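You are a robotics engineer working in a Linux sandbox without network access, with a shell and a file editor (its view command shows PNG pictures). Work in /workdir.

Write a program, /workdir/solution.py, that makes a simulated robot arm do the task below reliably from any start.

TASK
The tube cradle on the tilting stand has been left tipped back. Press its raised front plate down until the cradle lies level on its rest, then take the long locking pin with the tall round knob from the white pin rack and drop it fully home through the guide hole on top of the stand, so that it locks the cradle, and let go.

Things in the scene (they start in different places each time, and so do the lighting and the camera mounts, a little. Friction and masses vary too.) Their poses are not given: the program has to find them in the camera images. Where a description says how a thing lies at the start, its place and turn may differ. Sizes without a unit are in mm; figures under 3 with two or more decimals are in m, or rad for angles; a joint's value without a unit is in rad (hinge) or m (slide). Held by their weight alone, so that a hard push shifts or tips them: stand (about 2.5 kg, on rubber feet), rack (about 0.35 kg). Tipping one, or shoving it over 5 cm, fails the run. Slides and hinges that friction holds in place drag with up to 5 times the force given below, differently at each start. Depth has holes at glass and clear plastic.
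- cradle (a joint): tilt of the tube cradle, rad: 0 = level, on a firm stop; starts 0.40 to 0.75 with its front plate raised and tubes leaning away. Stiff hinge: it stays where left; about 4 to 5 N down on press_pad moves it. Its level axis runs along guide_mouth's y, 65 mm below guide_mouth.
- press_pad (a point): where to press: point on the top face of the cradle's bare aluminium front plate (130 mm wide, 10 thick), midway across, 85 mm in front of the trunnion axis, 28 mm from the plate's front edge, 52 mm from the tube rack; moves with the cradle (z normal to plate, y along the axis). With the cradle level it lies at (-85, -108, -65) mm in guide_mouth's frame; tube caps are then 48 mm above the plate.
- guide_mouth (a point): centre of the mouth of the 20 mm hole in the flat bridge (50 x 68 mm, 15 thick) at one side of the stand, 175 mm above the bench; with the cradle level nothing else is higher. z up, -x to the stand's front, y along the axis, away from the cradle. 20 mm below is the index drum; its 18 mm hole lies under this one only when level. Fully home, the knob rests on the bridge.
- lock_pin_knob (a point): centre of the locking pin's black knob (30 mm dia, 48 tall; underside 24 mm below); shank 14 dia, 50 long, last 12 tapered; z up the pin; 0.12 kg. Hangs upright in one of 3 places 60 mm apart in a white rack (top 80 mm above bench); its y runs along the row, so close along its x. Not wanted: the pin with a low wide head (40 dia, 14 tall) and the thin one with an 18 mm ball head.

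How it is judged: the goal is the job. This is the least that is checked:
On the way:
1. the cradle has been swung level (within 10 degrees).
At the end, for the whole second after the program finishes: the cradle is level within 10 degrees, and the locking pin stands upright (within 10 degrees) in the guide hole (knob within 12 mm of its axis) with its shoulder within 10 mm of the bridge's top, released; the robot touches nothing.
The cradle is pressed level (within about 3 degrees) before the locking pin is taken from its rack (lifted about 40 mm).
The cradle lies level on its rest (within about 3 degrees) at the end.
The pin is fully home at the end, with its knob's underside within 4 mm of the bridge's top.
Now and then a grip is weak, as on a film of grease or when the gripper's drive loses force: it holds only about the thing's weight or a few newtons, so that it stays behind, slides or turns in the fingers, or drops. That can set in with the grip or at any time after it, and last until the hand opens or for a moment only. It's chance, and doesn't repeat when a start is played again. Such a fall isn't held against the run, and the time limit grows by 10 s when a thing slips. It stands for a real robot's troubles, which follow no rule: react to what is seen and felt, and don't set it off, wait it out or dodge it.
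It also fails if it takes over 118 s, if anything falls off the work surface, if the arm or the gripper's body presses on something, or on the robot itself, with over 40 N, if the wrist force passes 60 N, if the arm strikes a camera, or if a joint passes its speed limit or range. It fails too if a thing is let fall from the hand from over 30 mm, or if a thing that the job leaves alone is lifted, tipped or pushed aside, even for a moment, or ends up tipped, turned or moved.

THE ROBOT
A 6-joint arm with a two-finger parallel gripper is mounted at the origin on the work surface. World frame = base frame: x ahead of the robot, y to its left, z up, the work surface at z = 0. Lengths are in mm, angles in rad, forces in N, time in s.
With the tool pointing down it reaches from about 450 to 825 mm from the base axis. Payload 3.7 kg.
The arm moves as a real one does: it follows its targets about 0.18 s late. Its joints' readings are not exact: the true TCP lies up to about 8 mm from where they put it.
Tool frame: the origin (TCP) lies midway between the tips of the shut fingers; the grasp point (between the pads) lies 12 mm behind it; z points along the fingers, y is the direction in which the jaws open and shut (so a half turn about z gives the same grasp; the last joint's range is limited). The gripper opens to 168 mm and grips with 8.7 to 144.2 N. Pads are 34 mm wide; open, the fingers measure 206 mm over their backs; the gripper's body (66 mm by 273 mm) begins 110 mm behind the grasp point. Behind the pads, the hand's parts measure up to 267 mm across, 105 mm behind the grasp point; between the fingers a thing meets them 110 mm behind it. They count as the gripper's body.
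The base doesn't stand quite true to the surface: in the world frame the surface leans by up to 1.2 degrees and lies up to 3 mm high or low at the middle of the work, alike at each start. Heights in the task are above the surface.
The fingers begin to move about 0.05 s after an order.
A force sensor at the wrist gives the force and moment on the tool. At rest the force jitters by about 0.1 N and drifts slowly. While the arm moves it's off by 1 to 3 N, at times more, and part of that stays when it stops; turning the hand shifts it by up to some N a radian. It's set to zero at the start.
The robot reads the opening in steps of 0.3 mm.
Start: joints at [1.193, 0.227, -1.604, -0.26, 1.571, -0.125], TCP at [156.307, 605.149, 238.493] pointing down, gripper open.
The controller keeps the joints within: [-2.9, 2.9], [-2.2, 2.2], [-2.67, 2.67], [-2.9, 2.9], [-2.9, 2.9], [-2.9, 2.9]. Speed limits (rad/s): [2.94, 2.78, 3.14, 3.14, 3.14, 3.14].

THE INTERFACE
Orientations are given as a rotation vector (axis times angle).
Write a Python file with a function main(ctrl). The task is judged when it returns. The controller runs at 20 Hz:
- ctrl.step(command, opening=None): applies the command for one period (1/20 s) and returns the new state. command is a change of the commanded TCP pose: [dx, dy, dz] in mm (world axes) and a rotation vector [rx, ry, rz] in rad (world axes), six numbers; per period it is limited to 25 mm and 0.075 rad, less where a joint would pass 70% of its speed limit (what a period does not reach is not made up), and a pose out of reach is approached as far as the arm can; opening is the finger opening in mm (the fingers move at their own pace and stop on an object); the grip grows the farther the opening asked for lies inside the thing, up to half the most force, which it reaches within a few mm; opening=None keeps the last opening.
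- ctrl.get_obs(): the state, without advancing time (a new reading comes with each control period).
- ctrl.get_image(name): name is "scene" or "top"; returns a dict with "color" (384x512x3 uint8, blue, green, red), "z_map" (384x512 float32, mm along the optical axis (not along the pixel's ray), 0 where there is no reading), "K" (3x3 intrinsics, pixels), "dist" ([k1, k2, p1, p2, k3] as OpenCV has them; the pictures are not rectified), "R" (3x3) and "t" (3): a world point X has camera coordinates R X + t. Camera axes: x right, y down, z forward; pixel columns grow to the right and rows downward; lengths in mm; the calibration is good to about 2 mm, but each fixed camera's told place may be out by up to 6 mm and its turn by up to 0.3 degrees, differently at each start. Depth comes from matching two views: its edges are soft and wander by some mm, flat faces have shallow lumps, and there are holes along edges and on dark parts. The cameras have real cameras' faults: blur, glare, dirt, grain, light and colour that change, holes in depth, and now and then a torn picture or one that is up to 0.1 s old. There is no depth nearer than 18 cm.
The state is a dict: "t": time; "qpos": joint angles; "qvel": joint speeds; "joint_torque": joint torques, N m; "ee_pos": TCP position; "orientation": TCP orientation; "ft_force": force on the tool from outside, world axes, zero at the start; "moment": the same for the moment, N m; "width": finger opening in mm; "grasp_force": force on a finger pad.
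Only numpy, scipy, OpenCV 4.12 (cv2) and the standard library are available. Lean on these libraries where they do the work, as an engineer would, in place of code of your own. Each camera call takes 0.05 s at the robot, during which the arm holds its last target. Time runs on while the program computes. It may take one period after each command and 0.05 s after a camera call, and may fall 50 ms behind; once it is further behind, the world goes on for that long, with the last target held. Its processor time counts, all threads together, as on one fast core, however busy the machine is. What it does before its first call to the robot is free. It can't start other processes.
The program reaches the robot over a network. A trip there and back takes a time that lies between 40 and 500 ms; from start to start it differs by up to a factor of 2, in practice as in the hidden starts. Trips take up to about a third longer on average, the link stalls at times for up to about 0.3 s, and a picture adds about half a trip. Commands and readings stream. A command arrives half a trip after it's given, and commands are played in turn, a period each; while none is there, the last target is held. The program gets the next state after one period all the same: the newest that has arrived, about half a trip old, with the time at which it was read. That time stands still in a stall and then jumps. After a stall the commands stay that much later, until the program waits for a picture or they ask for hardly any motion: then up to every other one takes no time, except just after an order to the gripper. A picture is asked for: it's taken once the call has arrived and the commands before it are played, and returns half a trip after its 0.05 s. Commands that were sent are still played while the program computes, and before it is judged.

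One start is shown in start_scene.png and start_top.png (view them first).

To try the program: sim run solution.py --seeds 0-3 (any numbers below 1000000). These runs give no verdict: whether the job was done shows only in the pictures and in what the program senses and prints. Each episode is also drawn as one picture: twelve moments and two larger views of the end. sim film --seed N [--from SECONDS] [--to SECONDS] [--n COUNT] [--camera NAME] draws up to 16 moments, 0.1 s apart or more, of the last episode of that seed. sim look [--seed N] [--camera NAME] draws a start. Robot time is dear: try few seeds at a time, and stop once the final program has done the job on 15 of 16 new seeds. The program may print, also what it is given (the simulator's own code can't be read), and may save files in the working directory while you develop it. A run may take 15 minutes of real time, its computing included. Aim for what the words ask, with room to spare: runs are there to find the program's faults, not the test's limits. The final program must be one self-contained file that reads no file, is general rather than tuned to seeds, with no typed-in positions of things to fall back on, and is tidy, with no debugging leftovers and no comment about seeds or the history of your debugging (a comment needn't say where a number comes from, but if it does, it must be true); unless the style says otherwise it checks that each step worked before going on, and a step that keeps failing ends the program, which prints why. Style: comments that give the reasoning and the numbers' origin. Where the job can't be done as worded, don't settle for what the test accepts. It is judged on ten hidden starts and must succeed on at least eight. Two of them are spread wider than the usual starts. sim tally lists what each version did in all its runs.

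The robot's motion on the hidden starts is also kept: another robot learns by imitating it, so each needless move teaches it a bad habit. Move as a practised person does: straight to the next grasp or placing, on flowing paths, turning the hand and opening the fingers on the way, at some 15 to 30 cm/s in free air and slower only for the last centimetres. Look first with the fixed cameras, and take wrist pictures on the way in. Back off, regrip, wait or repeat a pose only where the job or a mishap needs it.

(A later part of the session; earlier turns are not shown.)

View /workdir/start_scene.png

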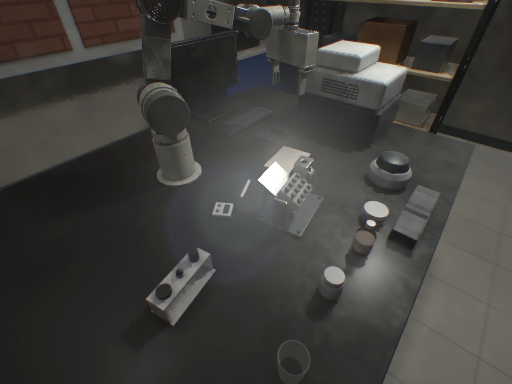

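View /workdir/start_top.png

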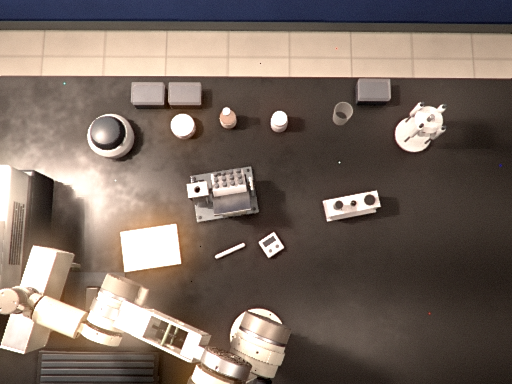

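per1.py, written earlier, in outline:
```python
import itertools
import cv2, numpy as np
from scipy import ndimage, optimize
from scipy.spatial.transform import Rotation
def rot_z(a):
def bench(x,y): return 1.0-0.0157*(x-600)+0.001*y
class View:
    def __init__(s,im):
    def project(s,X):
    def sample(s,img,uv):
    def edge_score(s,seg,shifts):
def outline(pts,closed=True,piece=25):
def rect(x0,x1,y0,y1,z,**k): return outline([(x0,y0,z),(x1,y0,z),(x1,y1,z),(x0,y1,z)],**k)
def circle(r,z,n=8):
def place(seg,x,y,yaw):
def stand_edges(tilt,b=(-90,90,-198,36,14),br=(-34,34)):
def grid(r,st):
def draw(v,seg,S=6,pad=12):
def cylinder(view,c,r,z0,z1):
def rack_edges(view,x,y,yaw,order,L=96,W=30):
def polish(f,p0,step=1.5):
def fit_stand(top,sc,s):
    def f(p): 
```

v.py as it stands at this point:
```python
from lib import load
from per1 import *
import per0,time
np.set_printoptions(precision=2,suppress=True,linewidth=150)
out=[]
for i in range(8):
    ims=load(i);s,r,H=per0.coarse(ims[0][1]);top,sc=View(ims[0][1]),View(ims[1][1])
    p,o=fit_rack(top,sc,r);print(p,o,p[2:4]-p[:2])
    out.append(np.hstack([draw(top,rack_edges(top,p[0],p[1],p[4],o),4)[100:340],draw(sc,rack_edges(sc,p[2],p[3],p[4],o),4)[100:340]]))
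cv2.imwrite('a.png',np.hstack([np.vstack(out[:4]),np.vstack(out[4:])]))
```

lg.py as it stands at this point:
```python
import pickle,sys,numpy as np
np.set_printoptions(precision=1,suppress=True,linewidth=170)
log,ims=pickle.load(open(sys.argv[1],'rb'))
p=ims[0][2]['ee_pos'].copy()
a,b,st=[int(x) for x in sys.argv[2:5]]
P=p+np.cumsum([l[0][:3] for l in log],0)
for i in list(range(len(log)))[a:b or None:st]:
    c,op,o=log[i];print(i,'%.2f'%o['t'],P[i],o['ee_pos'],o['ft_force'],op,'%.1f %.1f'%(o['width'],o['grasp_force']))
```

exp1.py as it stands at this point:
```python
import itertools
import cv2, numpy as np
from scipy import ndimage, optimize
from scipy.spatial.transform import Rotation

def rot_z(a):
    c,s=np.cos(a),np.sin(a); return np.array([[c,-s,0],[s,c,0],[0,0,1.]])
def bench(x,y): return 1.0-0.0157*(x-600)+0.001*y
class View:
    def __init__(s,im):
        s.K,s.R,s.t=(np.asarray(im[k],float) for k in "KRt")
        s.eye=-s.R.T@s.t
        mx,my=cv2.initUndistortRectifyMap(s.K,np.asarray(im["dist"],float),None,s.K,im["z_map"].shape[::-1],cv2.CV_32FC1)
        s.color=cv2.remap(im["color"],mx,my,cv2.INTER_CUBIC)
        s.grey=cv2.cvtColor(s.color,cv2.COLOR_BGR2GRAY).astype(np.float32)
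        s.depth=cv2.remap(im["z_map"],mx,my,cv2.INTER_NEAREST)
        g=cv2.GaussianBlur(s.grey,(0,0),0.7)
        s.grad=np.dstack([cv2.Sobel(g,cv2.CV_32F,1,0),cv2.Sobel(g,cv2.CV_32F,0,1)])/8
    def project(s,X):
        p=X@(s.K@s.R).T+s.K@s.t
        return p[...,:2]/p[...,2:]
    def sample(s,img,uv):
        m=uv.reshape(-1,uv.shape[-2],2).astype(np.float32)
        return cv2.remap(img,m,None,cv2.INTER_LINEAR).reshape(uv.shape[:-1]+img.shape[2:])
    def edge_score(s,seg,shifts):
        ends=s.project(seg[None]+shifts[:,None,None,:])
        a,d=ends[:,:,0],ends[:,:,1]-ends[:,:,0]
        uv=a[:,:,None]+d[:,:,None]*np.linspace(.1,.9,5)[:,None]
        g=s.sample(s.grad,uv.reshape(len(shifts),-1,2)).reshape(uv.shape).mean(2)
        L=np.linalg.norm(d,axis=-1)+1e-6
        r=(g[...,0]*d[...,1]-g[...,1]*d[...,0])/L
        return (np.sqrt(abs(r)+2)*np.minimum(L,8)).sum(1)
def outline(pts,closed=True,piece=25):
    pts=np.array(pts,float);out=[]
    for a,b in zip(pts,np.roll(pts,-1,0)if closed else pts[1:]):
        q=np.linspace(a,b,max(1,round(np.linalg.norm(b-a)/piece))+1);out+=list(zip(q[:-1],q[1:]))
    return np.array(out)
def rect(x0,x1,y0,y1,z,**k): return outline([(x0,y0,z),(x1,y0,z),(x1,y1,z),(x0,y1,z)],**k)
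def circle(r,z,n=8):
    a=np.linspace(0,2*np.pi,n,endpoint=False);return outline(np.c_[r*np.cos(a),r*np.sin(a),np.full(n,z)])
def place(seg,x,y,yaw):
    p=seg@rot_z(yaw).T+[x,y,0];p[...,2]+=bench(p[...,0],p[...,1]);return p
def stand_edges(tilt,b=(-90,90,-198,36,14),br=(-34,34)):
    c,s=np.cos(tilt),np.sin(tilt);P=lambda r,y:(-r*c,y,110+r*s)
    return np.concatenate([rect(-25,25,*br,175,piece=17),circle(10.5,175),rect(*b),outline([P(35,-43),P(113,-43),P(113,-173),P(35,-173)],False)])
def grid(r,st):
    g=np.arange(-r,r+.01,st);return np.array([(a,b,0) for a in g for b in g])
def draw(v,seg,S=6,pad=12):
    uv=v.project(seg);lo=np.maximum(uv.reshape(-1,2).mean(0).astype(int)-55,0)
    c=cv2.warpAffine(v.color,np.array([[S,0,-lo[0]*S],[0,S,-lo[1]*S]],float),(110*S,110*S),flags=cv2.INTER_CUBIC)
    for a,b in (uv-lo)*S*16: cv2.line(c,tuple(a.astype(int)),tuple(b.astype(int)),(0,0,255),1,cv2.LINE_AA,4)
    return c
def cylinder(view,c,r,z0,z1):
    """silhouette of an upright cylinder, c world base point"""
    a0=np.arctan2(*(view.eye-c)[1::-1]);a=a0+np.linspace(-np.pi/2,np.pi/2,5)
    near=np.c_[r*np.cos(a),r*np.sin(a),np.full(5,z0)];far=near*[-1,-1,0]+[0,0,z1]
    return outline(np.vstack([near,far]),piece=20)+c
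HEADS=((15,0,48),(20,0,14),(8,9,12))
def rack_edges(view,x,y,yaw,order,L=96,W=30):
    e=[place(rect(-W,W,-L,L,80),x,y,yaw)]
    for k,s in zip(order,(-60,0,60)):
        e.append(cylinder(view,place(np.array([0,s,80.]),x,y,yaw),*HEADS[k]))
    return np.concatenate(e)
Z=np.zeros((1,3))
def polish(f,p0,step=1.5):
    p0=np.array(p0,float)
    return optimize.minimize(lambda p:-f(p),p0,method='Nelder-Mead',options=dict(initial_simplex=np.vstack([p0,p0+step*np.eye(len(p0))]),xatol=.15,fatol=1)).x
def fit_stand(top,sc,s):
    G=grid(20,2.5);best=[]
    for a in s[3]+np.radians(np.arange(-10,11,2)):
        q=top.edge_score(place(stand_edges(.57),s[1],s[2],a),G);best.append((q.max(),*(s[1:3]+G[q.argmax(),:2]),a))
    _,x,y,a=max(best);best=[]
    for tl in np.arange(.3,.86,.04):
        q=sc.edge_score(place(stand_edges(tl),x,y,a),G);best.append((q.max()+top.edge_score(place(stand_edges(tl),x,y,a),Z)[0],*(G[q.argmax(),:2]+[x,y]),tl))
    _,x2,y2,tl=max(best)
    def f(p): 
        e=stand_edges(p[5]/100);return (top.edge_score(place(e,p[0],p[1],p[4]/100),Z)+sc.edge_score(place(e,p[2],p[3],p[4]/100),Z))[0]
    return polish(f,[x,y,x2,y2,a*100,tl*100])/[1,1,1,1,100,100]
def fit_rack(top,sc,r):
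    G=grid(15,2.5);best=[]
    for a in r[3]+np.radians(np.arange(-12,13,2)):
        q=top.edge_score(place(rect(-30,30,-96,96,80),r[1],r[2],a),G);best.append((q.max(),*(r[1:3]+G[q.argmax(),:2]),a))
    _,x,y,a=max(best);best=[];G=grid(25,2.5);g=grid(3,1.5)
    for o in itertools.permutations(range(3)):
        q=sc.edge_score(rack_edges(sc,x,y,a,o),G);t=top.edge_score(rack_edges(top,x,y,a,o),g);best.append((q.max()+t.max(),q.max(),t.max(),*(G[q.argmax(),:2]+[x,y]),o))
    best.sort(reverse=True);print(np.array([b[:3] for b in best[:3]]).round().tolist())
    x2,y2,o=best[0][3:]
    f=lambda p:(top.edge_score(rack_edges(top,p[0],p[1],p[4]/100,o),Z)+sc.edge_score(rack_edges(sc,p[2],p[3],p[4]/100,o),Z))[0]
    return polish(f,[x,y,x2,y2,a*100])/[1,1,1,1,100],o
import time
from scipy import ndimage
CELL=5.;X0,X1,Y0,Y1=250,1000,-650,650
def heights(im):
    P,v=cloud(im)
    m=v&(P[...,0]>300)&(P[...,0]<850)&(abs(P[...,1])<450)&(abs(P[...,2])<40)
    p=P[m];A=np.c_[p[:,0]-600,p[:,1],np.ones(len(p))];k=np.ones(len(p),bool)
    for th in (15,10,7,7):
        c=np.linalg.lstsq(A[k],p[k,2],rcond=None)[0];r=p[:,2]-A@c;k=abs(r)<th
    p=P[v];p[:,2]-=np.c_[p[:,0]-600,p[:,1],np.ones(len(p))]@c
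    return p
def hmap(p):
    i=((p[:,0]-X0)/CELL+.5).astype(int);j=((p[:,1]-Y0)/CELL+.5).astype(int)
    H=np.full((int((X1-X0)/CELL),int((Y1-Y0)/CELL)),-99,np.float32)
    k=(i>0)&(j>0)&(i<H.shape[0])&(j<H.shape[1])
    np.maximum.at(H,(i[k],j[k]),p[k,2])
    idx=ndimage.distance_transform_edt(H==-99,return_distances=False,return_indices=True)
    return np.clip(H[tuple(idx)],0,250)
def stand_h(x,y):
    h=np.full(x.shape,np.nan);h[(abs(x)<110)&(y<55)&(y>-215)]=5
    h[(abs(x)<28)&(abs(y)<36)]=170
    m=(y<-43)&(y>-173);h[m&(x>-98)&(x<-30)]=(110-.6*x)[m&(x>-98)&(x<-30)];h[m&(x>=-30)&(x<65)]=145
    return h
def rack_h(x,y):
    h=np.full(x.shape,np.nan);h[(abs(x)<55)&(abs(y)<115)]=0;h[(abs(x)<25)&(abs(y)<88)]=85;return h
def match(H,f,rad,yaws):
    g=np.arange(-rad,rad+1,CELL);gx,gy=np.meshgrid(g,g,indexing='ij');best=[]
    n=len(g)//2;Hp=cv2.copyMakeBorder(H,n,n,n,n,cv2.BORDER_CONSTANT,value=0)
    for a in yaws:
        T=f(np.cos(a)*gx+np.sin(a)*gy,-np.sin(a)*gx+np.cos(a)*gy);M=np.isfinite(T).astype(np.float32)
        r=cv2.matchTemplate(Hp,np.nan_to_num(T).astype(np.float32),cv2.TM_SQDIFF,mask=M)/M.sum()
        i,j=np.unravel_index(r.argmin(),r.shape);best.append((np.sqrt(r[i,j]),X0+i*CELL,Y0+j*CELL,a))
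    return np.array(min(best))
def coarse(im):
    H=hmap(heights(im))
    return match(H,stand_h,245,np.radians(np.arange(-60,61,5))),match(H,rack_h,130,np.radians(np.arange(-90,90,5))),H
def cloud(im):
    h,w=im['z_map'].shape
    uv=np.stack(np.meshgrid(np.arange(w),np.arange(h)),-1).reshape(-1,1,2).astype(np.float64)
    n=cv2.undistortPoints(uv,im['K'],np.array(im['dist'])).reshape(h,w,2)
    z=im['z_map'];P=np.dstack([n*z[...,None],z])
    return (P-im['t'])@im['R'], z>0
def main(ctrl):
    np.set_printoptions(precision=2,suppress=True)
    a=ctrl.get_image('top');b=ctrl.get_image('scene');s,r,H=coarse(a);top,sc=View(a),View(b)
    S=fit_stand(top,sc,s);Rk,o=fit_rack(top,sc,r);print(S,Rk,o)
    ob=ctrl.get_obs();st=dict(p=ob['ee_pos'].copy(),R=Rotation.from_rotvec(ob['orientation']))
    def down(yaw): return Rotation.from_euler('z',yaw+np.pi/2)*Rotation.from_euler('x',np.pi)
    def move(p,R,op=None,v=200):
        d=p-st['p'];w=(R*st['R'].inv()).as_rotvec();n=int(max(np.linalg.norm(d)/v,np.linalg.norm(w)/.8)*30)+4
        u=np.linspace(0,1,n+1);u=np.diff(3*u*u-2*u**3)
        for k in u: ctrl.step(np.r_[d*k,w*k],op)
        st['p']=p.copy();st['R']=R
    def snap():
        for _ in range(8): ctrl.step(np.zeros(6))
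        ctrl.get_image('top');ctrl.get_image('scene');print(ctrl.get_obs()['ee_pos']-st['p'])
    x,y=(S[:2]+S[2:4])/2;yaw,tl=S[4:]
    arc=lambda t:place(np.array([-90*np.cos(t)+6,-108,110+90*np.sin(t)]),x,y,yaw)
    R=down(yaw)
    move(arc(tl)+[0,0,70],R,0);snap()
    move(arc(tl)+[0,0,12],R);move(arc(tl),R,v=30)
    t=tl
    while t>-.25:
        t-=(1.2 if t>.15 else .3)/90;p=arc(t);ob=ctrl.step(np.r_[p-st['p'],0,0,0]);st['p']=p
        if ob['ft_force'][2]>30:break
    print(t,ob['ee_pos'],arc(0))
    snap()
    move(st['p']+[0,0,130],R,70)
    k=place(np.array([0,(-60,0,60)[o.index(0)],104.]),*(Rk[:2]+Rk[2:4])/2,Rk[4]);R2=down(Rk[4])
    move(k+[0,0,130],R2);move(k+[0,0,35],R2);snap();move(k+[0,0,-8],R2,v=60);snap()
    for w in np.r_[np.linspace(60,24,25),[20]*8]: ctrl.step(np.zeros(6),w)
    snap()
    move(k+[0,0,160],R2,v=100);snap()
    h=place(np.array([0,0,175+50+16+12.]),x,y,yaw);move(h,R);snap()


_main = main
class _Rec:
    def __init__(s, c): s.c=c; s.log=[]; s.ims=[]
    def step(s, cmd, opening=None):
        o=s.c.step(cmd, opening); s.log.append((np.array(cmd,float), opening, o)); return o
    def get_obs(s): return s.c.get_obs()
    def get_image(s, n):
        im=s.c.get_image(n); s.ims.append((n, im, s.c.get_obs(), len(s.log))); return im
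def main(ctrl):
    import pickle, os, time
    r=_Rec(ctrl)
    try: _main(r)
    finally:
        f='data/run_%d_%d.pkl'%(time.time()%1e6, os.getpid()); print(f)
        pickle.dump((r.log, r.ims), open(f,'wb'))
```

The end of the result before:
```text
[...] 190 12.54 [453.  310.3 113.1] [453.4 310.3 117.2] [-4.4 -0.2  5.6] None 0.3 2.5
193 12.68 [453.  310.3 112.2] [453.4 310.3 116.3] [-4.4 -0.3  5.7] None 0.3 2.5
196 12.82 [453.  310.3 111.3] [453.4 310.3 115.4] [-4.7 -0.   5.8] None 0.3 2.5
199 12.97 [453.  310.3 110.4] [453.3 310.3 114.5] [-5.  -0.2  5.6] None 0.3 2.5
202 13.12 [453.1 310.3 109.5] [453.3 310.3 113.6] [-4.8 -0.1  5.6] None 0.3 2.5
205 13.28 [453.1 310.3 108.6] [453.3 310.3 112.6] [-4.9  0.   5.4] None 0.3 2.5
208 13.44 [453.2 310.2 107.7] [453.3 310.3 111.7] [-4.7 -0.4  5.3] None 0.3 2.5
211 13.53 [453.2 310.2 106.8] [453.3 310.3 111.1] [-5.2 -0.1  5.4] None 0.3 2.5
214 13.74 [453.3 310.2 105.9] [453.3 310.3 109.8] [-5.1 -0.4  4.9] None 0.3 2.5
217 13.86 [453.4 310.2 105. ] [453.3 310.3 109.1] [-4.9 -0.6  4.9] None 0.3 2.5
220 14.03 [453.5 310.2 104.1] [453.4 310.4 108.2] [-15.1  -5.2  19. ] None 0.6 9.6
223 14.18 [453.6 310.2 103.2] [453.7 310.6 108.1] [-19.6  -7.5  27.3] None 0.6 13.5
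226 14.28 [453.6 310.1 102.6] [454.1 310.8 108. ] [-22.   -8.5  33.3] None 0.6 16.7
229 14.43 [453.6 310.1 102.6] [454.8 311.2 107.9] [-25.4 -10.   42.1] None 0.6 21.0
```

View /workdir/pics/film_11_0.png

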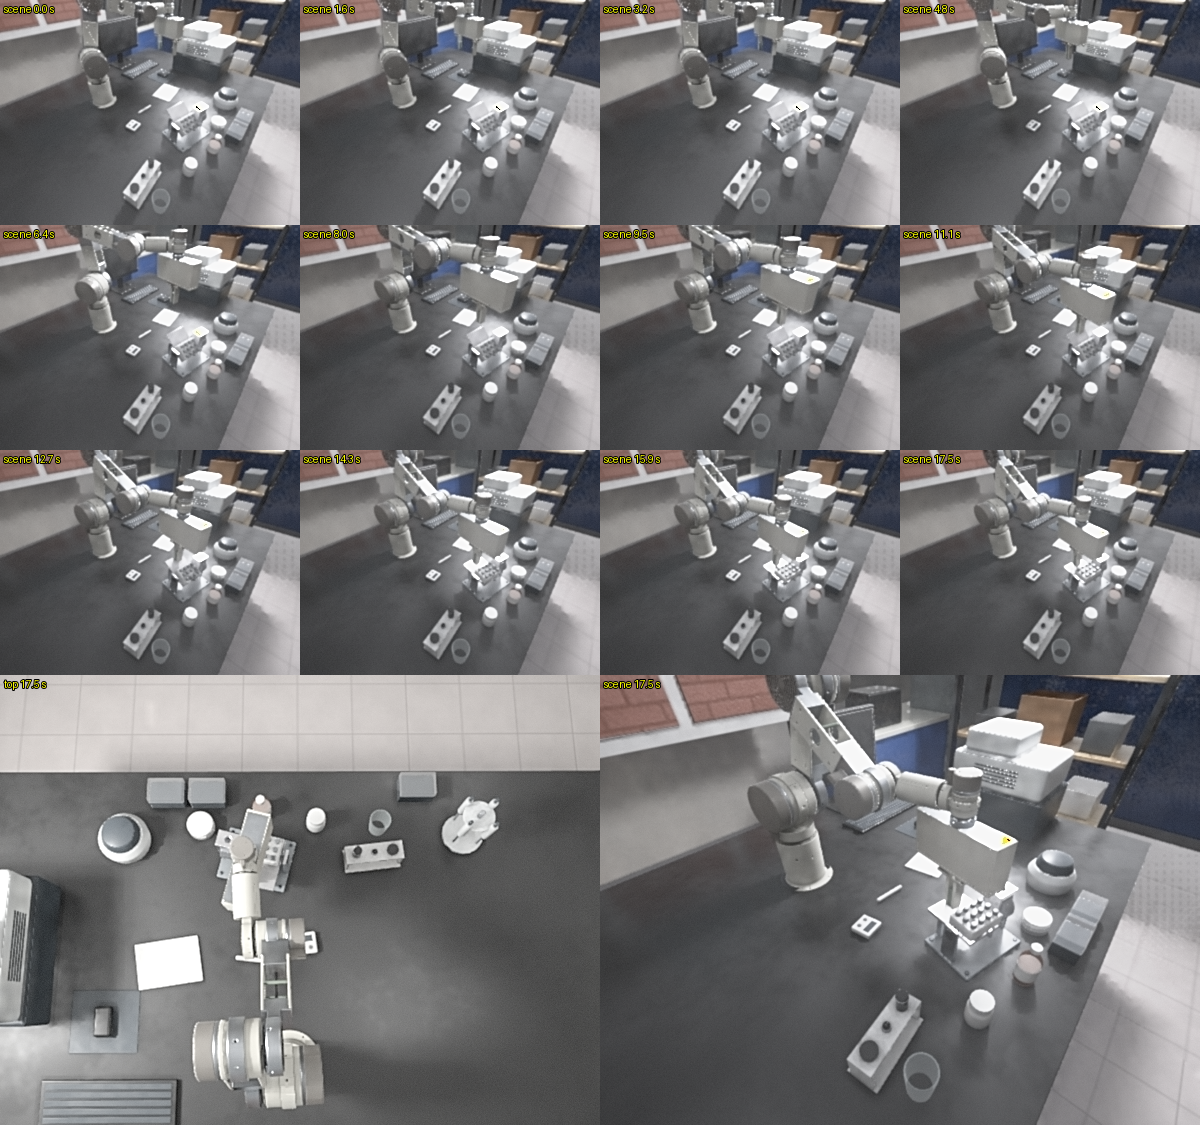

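```bash
cd /workdir; python3 - <<'E'
s=open('exp1.py').read()
s=s.replace("t-=(1.2 if t>.15 else .3)/90","t-=(1.2 if t>0.02 else .15)/90")
s=s.replace("if ob['ft_force'][2]>30:break","F.append(ob['ft_force'][2])\n        if t<0 and F[-1]>np.median(F[-20:])+5:break")
s=s.replace("    t=tl\n","    t=tl;F=[]\n")
s=s.replace("arc(0))\n    snap()","arc(0))\n    ctrl.step([0,0,4,0,0,0]);st['p']=st['p']+[0,0,4];snap()")
s=s.replace("np.r_[np.linspace(60,24,25),[20]*8]","np.r_[np.linspace(60,32,20),np.repeat([31,30,29.5,29,28.5,28,27,29],10)]")
s=s.replace("move(k+[0,0,-8],R2,v=60)","move(k+[0,0,-14],R2,v=60)")
open('exp1.py','w').write(s)
E
sim run exp1.py --seeds 1-4
```

```text
seed 1: ran (43.98 s, 1.21 s of it while the program computed)
  peaks (forces smoothed over 0.04 s; joint_speed as a share of its limit): {'wrist_N': 36.79, 'joint_speed': 0.19}
  printed:
    [[2264.0, 921.0, 1342.0], [2087.0, 863.0, 1224.0], [2084.0, 844.0, 1240.0]]
    [560.82 -29.45 570.21 -44.11   0.22   0.56] [601.01 326.66 608.1  314.19  -0.04] (2, 0, 1)
    [0.08 0.18 0.5 ]
    -0.07370520720663673 [ 507.44 -161.1   108.02] [ 507.46 -160.68  112.29]
    [0.07 0.2  0.46]
    [0.09 0.19 0.53]
    [0.08 0.18 0.5 ]
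    [0.09 0.19 0.5 ]
    [0.08 0.16 0.51]
    [0.09 0.21 0.5 ]
    data/run_218153_4964.pkl
seed 2: ran (41.53 s, 0.99 s of it while the program computed)
  peaks (forces smoothed over 0.04 s; joint_speed as a share of its limit): {'wrist_N': 35.69, 'joint_speed': 0.17}
  printed:
    [[3099.0, 1603.0, 1496.0], [2824.0, 1412.0, 1412.0], [2800.0, 1437.0, 1363.0]]
    [562.34 396.84 553.45 399.37  -0.21   0.71] [568.42 -95.61 557.72 -93.22  -0.22] (2, 1, 0)
    [0.07 0.21 0.5 ]
    -0.08458179746888156 [453.32 310.33 108.27] [452.98 310.28 113.62]
    [0.07 0.17 0.48]
    [0.1  0.2  0.56]
    [0.09 0.2  0.51]
    [-0.    0.22  0.42]
    [0.07 0.16 0.49]
    [0.07 0.18 0.51]
    data/run_218154_4967.pkl
seed 3: ran (45.58 s, 1.34 s of it while the program computed)
  peaks (forces smoothed over 0.04 s; joint_speed as a share of its limit): {'wrist_N': 52.49, 'joint_speed': 0.21}
  printed:
    [[2640.0, 1225.0, 1415.0], [2415.0, 1084.0, 1331.0], [2345.0, 1076.0, 1269.0]]
    [ 520.36 -196.77  521.16 -192.11    0.04    0.49] [524.86  98.17 523.95 101.9   -0.17] (1, 0, 2)
    [0.08 0.18 0.5 ]
    -0.08157830575947066 [ 440.23 -305.98  109.06] [ 440.65 -305.35  113.2 ]
    [0.12 0.25 0.46]
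    [0.09 0.19 0.53]
    [0.09 0.18 0.5 ]
    [-0.03  0.25  0.42]
    [0.08 0.12 0.49]
    [0.06 0.15 0.49]
    data/run_218158_4966.pkl
seed 4: ran (45.47 s, 1.62 s of it while the program computed)
  peaks (forces smoothed over 0.04 s; joint_speed as a share of its limit): {'wrist_N': 32.05, 'joint_speed': 0.17}
  printed:
    [[3466.0, 1990.0, 1476.0], [3117.0, 1759.0, 1358.0], [3029.0, 1661.0, 1368.0]]
    [670.48 204.78 671.25 210.48  -0.22   0.63] [ 620.54 -330.11  622.18 -328.15   -0.16] (1, 2, 0)
    [0.08 0.2  0.5 ]
    -0.08268393595275035 [565.53 120.97 106.67] [565.24 120.66 111.67]
    [0.08 0.07 0.48]
    [0.09 0.19 0.51]
    [0.07 0.16 0.5 ]
    [0.24 0.07 0.65]
    [0.07 0.16 0.51]
    [0.08 0.14 0.5 ]
    data/run_218156_4969.pkl
seed 1 drawn, picture: /workdir/pics/film_15_1.png
seed 2 drawn, picture: /workdir/pics/film_15_2.png
seed 3 drawn, picture: /workdir/pics/film_15_3.png
seed 4 drawn, picture: /workdir/pics/film_15_4.png
4 run
```

```bash
cd /workdir; cat > v.py <<'E'
from per1 import *
import pickle,sys
for f,name in (('data/run_218154_4967.pkl','a'),('data/run_218158_4966.pkl','b')):
    log,ims=pickle.load(open(f,'rb'));rows=[[],[]]
    for k in (2,4,6,12,14):
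        for j in (0,1):
            n,im,o,i=ims[k+j];v=View(im);c=v.project(o['ee_pos']+[0,0,(200,70)[j]]);S=3.2
            rows[j].append(cv2.warpAffine(v.color,np.array([[S,0,190-c[0]*S],[0,S,280-c[1]*S]]),(380,560),flags=cv2.INTER_CUBIC))
    cv2.imwrite(name+'.png',np.vstack([np.hstack(r) for r in rows]))
E
python3 v.py; python3 lg.py data/run_218158_4966.pkl 130 240 2; python3 lg.py data/run_218158_4966.pkl 370 0 5
```

View /workdir/a.png

View /workdir/b.png

```text
130 8.88 [ 441.6 -275.   226.1] [ 420.9 -213.7  227.3] [-0.7 -0.7 -0.6] 0 0.3 0.0
132 9.00 [ 443.9 -281.8  226. ] [ 426.  -227.9  227.3] [ 0.7 -0.9 -0.6] 0 0.3 0.0
134 9.08 [ 445.8 -287.8  225.9] [ 429.1 -236.7  227.1] [ 0.3  0.6 -0.7] 0 0.3 0.0
136 9.20 [ 447.5 -292.9  225.8] [ 433.  -248.3  226.9] [-0.2 -0.3 -0.4] 0 0.3 0.0
138 9.29 [ 448.9 -297.2  225.8] [ 435.8 -256.7  226.8] [-0.5 -0.4 -0.2] 0 0.3 0.0
140 9.40 [ 449.9 -300.5  225.7] [ 438.9 -265.9  226.7] [-0.3 -0.6 -0.3] 0 0.3 0.0
142 9.50 [ 450.7 -303.   225.7] [ 441.4 -273.6  226.6] [ 0.4 -1.1  0.4] 0 0.3 0.0
144 9.57 [ 451.2 -304.5  225.7] [ 443.1 -278.9  226.5] [-0.  -0.6 -0.1] 0 0.3 0.0
146 9.63 [ 451.4 -305.   225.7] [ 444.3 -282.6  226.5] [-0.4 -0.2 -0.3] 0 0.3 0.0
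148 9.82 [ 451.4 -305.   225.7] [ 447.5 -292.6  226.3] [ 0.2 -0.2 -0.4] None 0.3 0.0
150 9.88 [ 451.4 -305.   225.7] [ 448.5 -295.5  226.3] [ 0.2 -0.6 -0.1] None 0.3 0.0
152 9.94 [ 451.4 -305.   225.7] [ 449.2 -297.7  226.2] [-0.1 -0.6  0.2] None 0.3 0.0
154 10.07 [ 451.4 -305.   225.7] [ 450.4 -301.4  226.2] [ 0.   0.2 -0.8] None 0.3 0.0
156 11.43 [ 451.4 -305.   221.4] [ 451.5 -304.8  226.2] [-0.3 -0.2 -0.7] None 0.3 0.0
158 11.54 [ 451.4 -305.   210.6] [ 451.5 -304.8  226.2] [-0.4 -0.4 -0.6] None 0.3 0.0
160 11.65 [ 451.4 -305.   196.7] [ 451.5 -304.8  226.2] [-0.4 -0.2 -0.6] None 0.3 0.0
162 11.72 [ 451.4 -305.   182.7] [ 451.5 -304.8  226.2] [-0.3 -0.3 -0.5] None 0.3 0.0
164 11.81 [ 451.4 -305.   172. ] [ 451.7 -305.   226.3] [-1.   0.1 -1.3] None 0.3 0.0
166 11.93 [ 451.4 -305.   167.7] [ 452.5 -305.8  223.8] [0.8 0.2 1. ] None 0.3 0.0
168 12.04 [ 451.4 -305.   167.1] [ 452.2 -305.5  214.5] [-0.3 -0.1  0.2] None 0.3 0.0
170 12.12 [ 451.4 -305.   165.8] [ 452.  -305.3  204.1] [0.1 0.2 0.3] None 0.3 0.0
172 12.21 [ 451.4 -305.   163.9] [ 451.8 -305.1  192.7] [-0.7 -0.3  0.1] None 0.3 0.0
174 12.31 [ 451.4 -305.   161.7] [ 451.3 -304.7  179.8] [-0.6 -0.1 -1.1] None 0.3 0.0
176 12.41 [ 451.4 -305.   159.5] [ 450.8 -304.2  170.9] [-0.  -0.4 -1.9] None 0.3 0.0
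178 12.54 [ 451.4 -305.   157.5] [ 451.3 -304.7  168.2] [-0.2  0.1 -0.9] None 0.3 0.0
180 12.62 [ 451.4 -305.   156.2] [ 451.8 -305.1  168.4] [-0.1 -0.3 -0.5] None 0.3 0.0
182 12.72 [ 451.4 -305.   155.7] [ 451.9 -305.2  167.3] [-0.1  0.1 -0.3] None 0.3 0.0
184 12.83 [ 450.3 -305.   153.5] [ 451.7 -305.   164.8] [-0.5 -0.3 -0.3] None 0.3 0.0
186 12.89 [ 449.2 -305.   151.4] [ 451.6 -304.9  163.2] [-0.  -0.1 -0.9] None 0.3 0.0
188 12.97 [ 448.2 -305.1  149.2] [ 451.5 -304.8  161.3] [ 0.4 -0.2 -1. ] None 0.3 0.0
190 13.13 [ 447.3 -305.1  147. ] [ 451.4 -304.7  158. ] [-0.4 -0.2 -0. ] None 0.3 0.2
192 13.25 [ 446.4 -305.1  144.8] [ 451.9 -305.1  157.3] [-2.6  2.6  8.7] None 0.3 3.4
194 13.33 [ 445.6 -305.2  142.6] [ 452.  -305.3  156.9] [-4.1  4.8 13.9] None 0.3 5.2
196 13.44 [ 444.8 -305.2  140.3] [ 451.3 -305.4  155.3] [-4.3  4.7 13.7] None 0.3 5.2
198 13.55 [ 444.2 -305.2  138. ] [ 450.1 -305.4  153. ] [-5.2  4.4 13.4] None 0.3 5.2
200 13.64 [ 443.5 -305.2  135.7] [ 449.2 -305.5  150.9] [-4.7  4.2 13.6] None 0.3 5.2
202 13.75 [ 443.  -305.3  133.4] [ 448.1 -305.5  148.5] [-6.3  3.1 13.8] None 0.3 5.2
204 13.85 [ 442.4 -305.3  131.1] [ 447.3 -305.5  146.5] [-5.6  3.  13.1] None 0.3 5.2
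206 13.93 [ 442.  -305.3  128.7] [ 446.7 -305.6  144.8] [-5.8  3.7 13. ] None 0.3 5.2
208 14.00 [ 441.6 -305.3  126.3] [ 446.  -305.6  143.1] [-6.8  4.  13.4] None 0.3 5.2
210 14.12 [ 441.3 -305.3  124. ] [ 445.  -305.6  140.2] [-7.4  4.  12.8] None 0.3 5.2
212 14.22 [ 441.  -305.3  121.6] [ 444.3 -305.7  138. ] [-7.2  3.9 12.8] None 0.3 5.2
214 14.32 [ 440.8 -305.3  119.2] [ 443.7 -305.7  135.6] [-7.1  3.3 12.3] None 0.3 5.2
216 14.41 [ 440.7 -305.3  116.8] [ 443.1 -305.7  133.4] [-7.6  3.3 12.2] None 0.6 5.2
218 14.51 [ 440.7 -305.4  114.4] [ 442.6 -305.8  131. ] [-8.   3.7 11.9] None 0.6 5.1
220 14.61 [ 440.7 -305.4  114.1] [ 442.  -305.8  128.6] [-8.6  3.3 11.7] None 0.3 5.1
222 14.73 [ 440.7 -305.4  113.8] [ 441.5 -305.8  125.6] [-8.7  3.5 11.8] None 0.6 5.1
224 14.85 [ 440.6 -305.4  113.5] [ 441.1 -305.9  122.7] [-9.   2.5 11.6] None 0.6 5.1
226 14.91 [ 440.6 -305.4  113.2] [ 440.9 -305.9  121.3] [-9.4  3.  11.2] None 0.6 5.1
228 14.93 [ 440.6 -305.4  112.9] [ 440.8 -305.9  120.6] [-9.6  3.  11.2] None 0.6 5.1
230 14.93 [ 440.7 -305.4  112.6] [ 440.8 -305.9  120.6] [-9.6  3.  11.2] None 0.6 5.1
232 15.20 [ 440.7 -305.4  112.3] [ 440.3 -305.9  115.3] [-8.8  1.9 10.5] None 0.6 5.1
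234 15.33 [ 440.7 -305.4  112. ] [ 440.3 -305.9  114.8] [-9.3  2.6 10.4] None 0.6 5.1
236 15.43 [ 440.7 -305.3  111.7] [ 440.3 -305.9  114.6] [-9.6  2.5 10.6] None 0.6 5.1
238 15.53 [ 440.7 -305.3  111.4] [ 440.3 -305.9  114.4] [-9.5  2.7 10.5] None 0.6 5.1
370 23.34 [523.9  97.6 236.3] [511.6  44.7 236.8] [ 1.1 -1.  -0.3] None 70.0 0.0
375 23.61 [524.4 100.  233. ] [518.5  74.7 236.8] [ 0.6  0.1 -0.4] None 70.0 0.0
380 23.83 [524.4 100.  204.4] [522.4  91.4 236.6] [ 0.3  0.9 -0.2] None 70.0 0.0
385 24.07 [524.4 100.  165.9] [524.3  99.2 236.6] [-0.   0.3 -1.2] None 70.0 0.0
390 24.36 [524.4 100.  142.1] [525.3  99.9 218.7] [ 0.2 -0.5 -0.2] None 70.0 0.0
395 24.61 [524.4 100.  141.3] [525.   99.9 182.1] [ 0.4  0.  -0. ] None 70.0 0.0
400 26.00 [524.4 100.  141.1] [524.5 100.2 141.8] [-0.1  0.2 -0.3] None 70.0 0.0
405 26.27 [524.4 100.  135.5] [524.5 100.2 141.8] [-0.1  0.2 -0.4] None 70.0 0.0
410 26.49 [524.4 100.  124.5] [524.5 100.2 141.8] [-0.   0.1 -0.2] None 70.0 0.0
415 26.77 [524.4 100.  111.6] [524.6 100.2 138. ] [ 0.4 -0.3 -0.5] None 70.0 0.0
420 27.02 [524.4 100.   99.9] [524.4 100.2 128.7] [ 0.1 -0.4 -0.5] None 70.0 0.0
425 27.20 [524.4 100.   93. ] [524.5 100.2 120.7] [-0.5 -0.4 -0.9] None 70.0 0.0
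430 27.53 [524.4 100.   92.3] [524.4 100.2 104. ] [-0.3 -0.1 -1.1] None 70.0 0.0
435 27.74 [524.4 100.   92.3] [524.3 100.2  96.4] [ 0.4 -0.3 -0.9] None 70.0 0.0
440 29.15 [524.4 100.   92.3] [524.5 100.2  92.8] [ 0.  -0.4 -0.5] 54.10526315789474 70.0 0.0
445 29.41 [524.4 100.   92.3] [524.5 100.2  92.8] [ 0.1 -0.4 -0.3] 46.73684210526316 68.2 0.0
450 29.68 [524.4 100.   92.3] [524.5 100.2  92.8] [ 0.1 -0.3 -0.3] 39.368421052631575 53.4 0.0
455 29.90 [524.4 100.   92.3] [524.5 100.2  92.8] [ 0.1 -0.3 -0.5] 32.0 47.0 0.0
460 30.19 [524.4 100.   92.3] [524.5 100.2  92.8] [-0.5 -0.2 -0.3] 31.0 38.4 0.3
465 30.42 [524.4 100.   92.3] [524.4 100.3  92.7] [-1.  -0.3  0.4] 31.0 31.9 0.7
470 30.66 [524.4 100.   92.3] [524.4 100.3  92.7] [-2.4 -0.1  1.3] 30.0 31.0 1.2
475 30.89 [524.4 100.   92.3] [524.4 100.3  92.7] [-2.2  0.   1.2] 30.0 31.0 1.2
480 31.19 [524.4 100.   92.3] [524.4 100.3  92.7] [-2.1  0.1  0.3] 29.5 30.1 3.9
485 31.42 [524.4 100.   92.3] [524.4 100.3  92.7] [-1.5 -0.  -0.2] 29.5 30.1 6.3
490 31.68 [524.4 100.   92.3] [524.4 100.3  92.7] [-1.7  0.1 -0.1] 29.0 29.8 11.2
495 31.92 [524.4 100.   92.3] [524.4 100.3  92.7] [-1.4 -0.1 -0.2] 29.0 29.8 16.1
500 32.17 [524.4 100.   92.3] [524.4 100.3  92.7] [-1.6 -0.2 -0.1] 28.5 29.5 21.6
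505 32.45 [524.4 100.   92.3] [524.4 100.3  92.7] [-1.4 -0.2 -0. ] 28.5 29.5 32.3
510 32.65 [524.4 100.   92.3] [524.4 100.3  92.7] [-1.6 -0.1 -0. ] 28.0 29.2 33.7
515 32.92 [524.4 100.   92.3] [524.4 100.3  92.7] [-1.6 -0.1  0.1] 28.0 29.2 43.4
520 33.18 [524.4 100.   92.3] [524.4 100.3  92.7] [-1.4 -0.  -0.1] 27.0 29.2 47.0
525 33.44 [524.4 100.   92.3] [524.4 100.3  92.7] [-1.5 -0.1 -0.2] 27.0 28.9 71.8
530 33.68 [524.4 100.   92.3] [524.4 100.3  92.7] [-1.3 -0.1 -0.1] 29.0 28.9 71.8
535 33.94 [524.4 100.   92.3] [524.4 100.3  92.7] [-1.5  0.   0.1] 29.0 29.5 28.7
540 34.18 [524.4 100.   92.3] [524.4 100.3  92.7] [-1.9 -0.1  0.2] None 29.5 21.6
545 35.65 [524.4 100.   92.9] [524.4 100.3  92.7] [-2. -0. -0.] None 29.5 21.6
550 35.92 [524.4 100.   99.8] [524.4 100.3  92.7] [-1.8 -0.   0.2] None 29.5 21.6
555 36.18 [524.4 100.  112.8] [524.3 100.3  92.7] [0.6 0.4 1.7] None 29.5 21.4
560 36.44 [524.4 100.  130.7] [523.7 100.3  98. ] [-0.3 -0.3 -1.8] None 29.5 21.4
565 36.66 [524.4 100.  151.8] [524.4 100.3 109.1] [-0.6  0.3 -1.6] None 29.5 21.4
570 36.92 [524.4 100.  174.6] [524.5 100.3 126.3] [-0.6 -0.4 -1.7] None 29.5 21.4
575 37.13 [524.4 100.  197.8] [524.6 100.3 143.7] [ 0.7 -0.3 -1.7] None 29.5 21.4
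580 37.44 [524.4 100.  219.8] [524.7 100.3 171.3] [ 0.1 -0.7 -1. ] None 29.5 21.4
585 37.67 [524.4 100.  239.1] [524.2 100.3 188. ] [ 0.2 -0.3 -2. ] None 29.5 21.4
590 37.93 [524.4 100.  254.2] [524.7 100.3 211.7] [ 0.3  0.6 -1.9] None 29.5 21.4
595 38.16 [524.4 100.  263.8] [524.6 100.3 230.1] [-0.3 -0.3 -1.8] None 29.5 21.4
600 38.43 [524.4 100.  266.3] [524.6 100.3 248.8] [-0.5  0.  -1.8] None 29.5 21.4
605 38.67 [524.4 100.  266.3] [524.5 100.3 260.1] [ 0.1 -0.2 -1.1] None 29.5 21.4
610 40.10 [524.4  96.7 266.2] [524.5 100.2 266.8] [-0.1 -0.1 -1.5] None 29.5 21.4
615 40.32 [524.1  78.2 265.5] [524.5 100.2 266.8] [-0.1  0.3 -1.3] None 29.5 21.4
620 40.59 [523.7  46.9 264.3] [524.9  98.3 267.3] [-0.5  0.3 -1.2] None 29.5 21.4
625 40.85 [523.3   6.9 262.7] [524.2  82.4 266.2] [-0.2  1.5 -0.9] None 29.5 21.4
630 41.10 [522.7 -38.  261. ] [524.   53.5 265.2] [-0.4 -0.2 -1.4] None 29.5 21.4
635 41.33 [522.1 -83.7 259.3] [523.6  20.5 264. ] [ 0.2  0.2 -1.1] None 29.5 21.4
640 41.58 [ 521.6 -126.1  257.7] [523.1 -22.8 262.9] [ 0.7  0.7 -0.7] None 29.5 21.4
645 41.83 [ 521.2 -161.4  256.3] [521.6 -67.1 260.3] [-0.  -0.8 -1.6] None 29.5 21.4
650 42.10 [ 520.9 -185.5  255.4] [ 521.1 -112.1  258.7] [ 0.2 -0.  -1.4] None 29.5 21.4
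655 42.34 [ 520.8 -194.4  255. ] [ 520.5 -149.   257.2] [-0.5 -0.4 -1.7] None 29.5 21.4
660 42.59 [ 520.8 -194.4  255. ] [ 520.5 -175.2  256.2] [-0.3  0.3 -1.4] None 29.5 21.4
```

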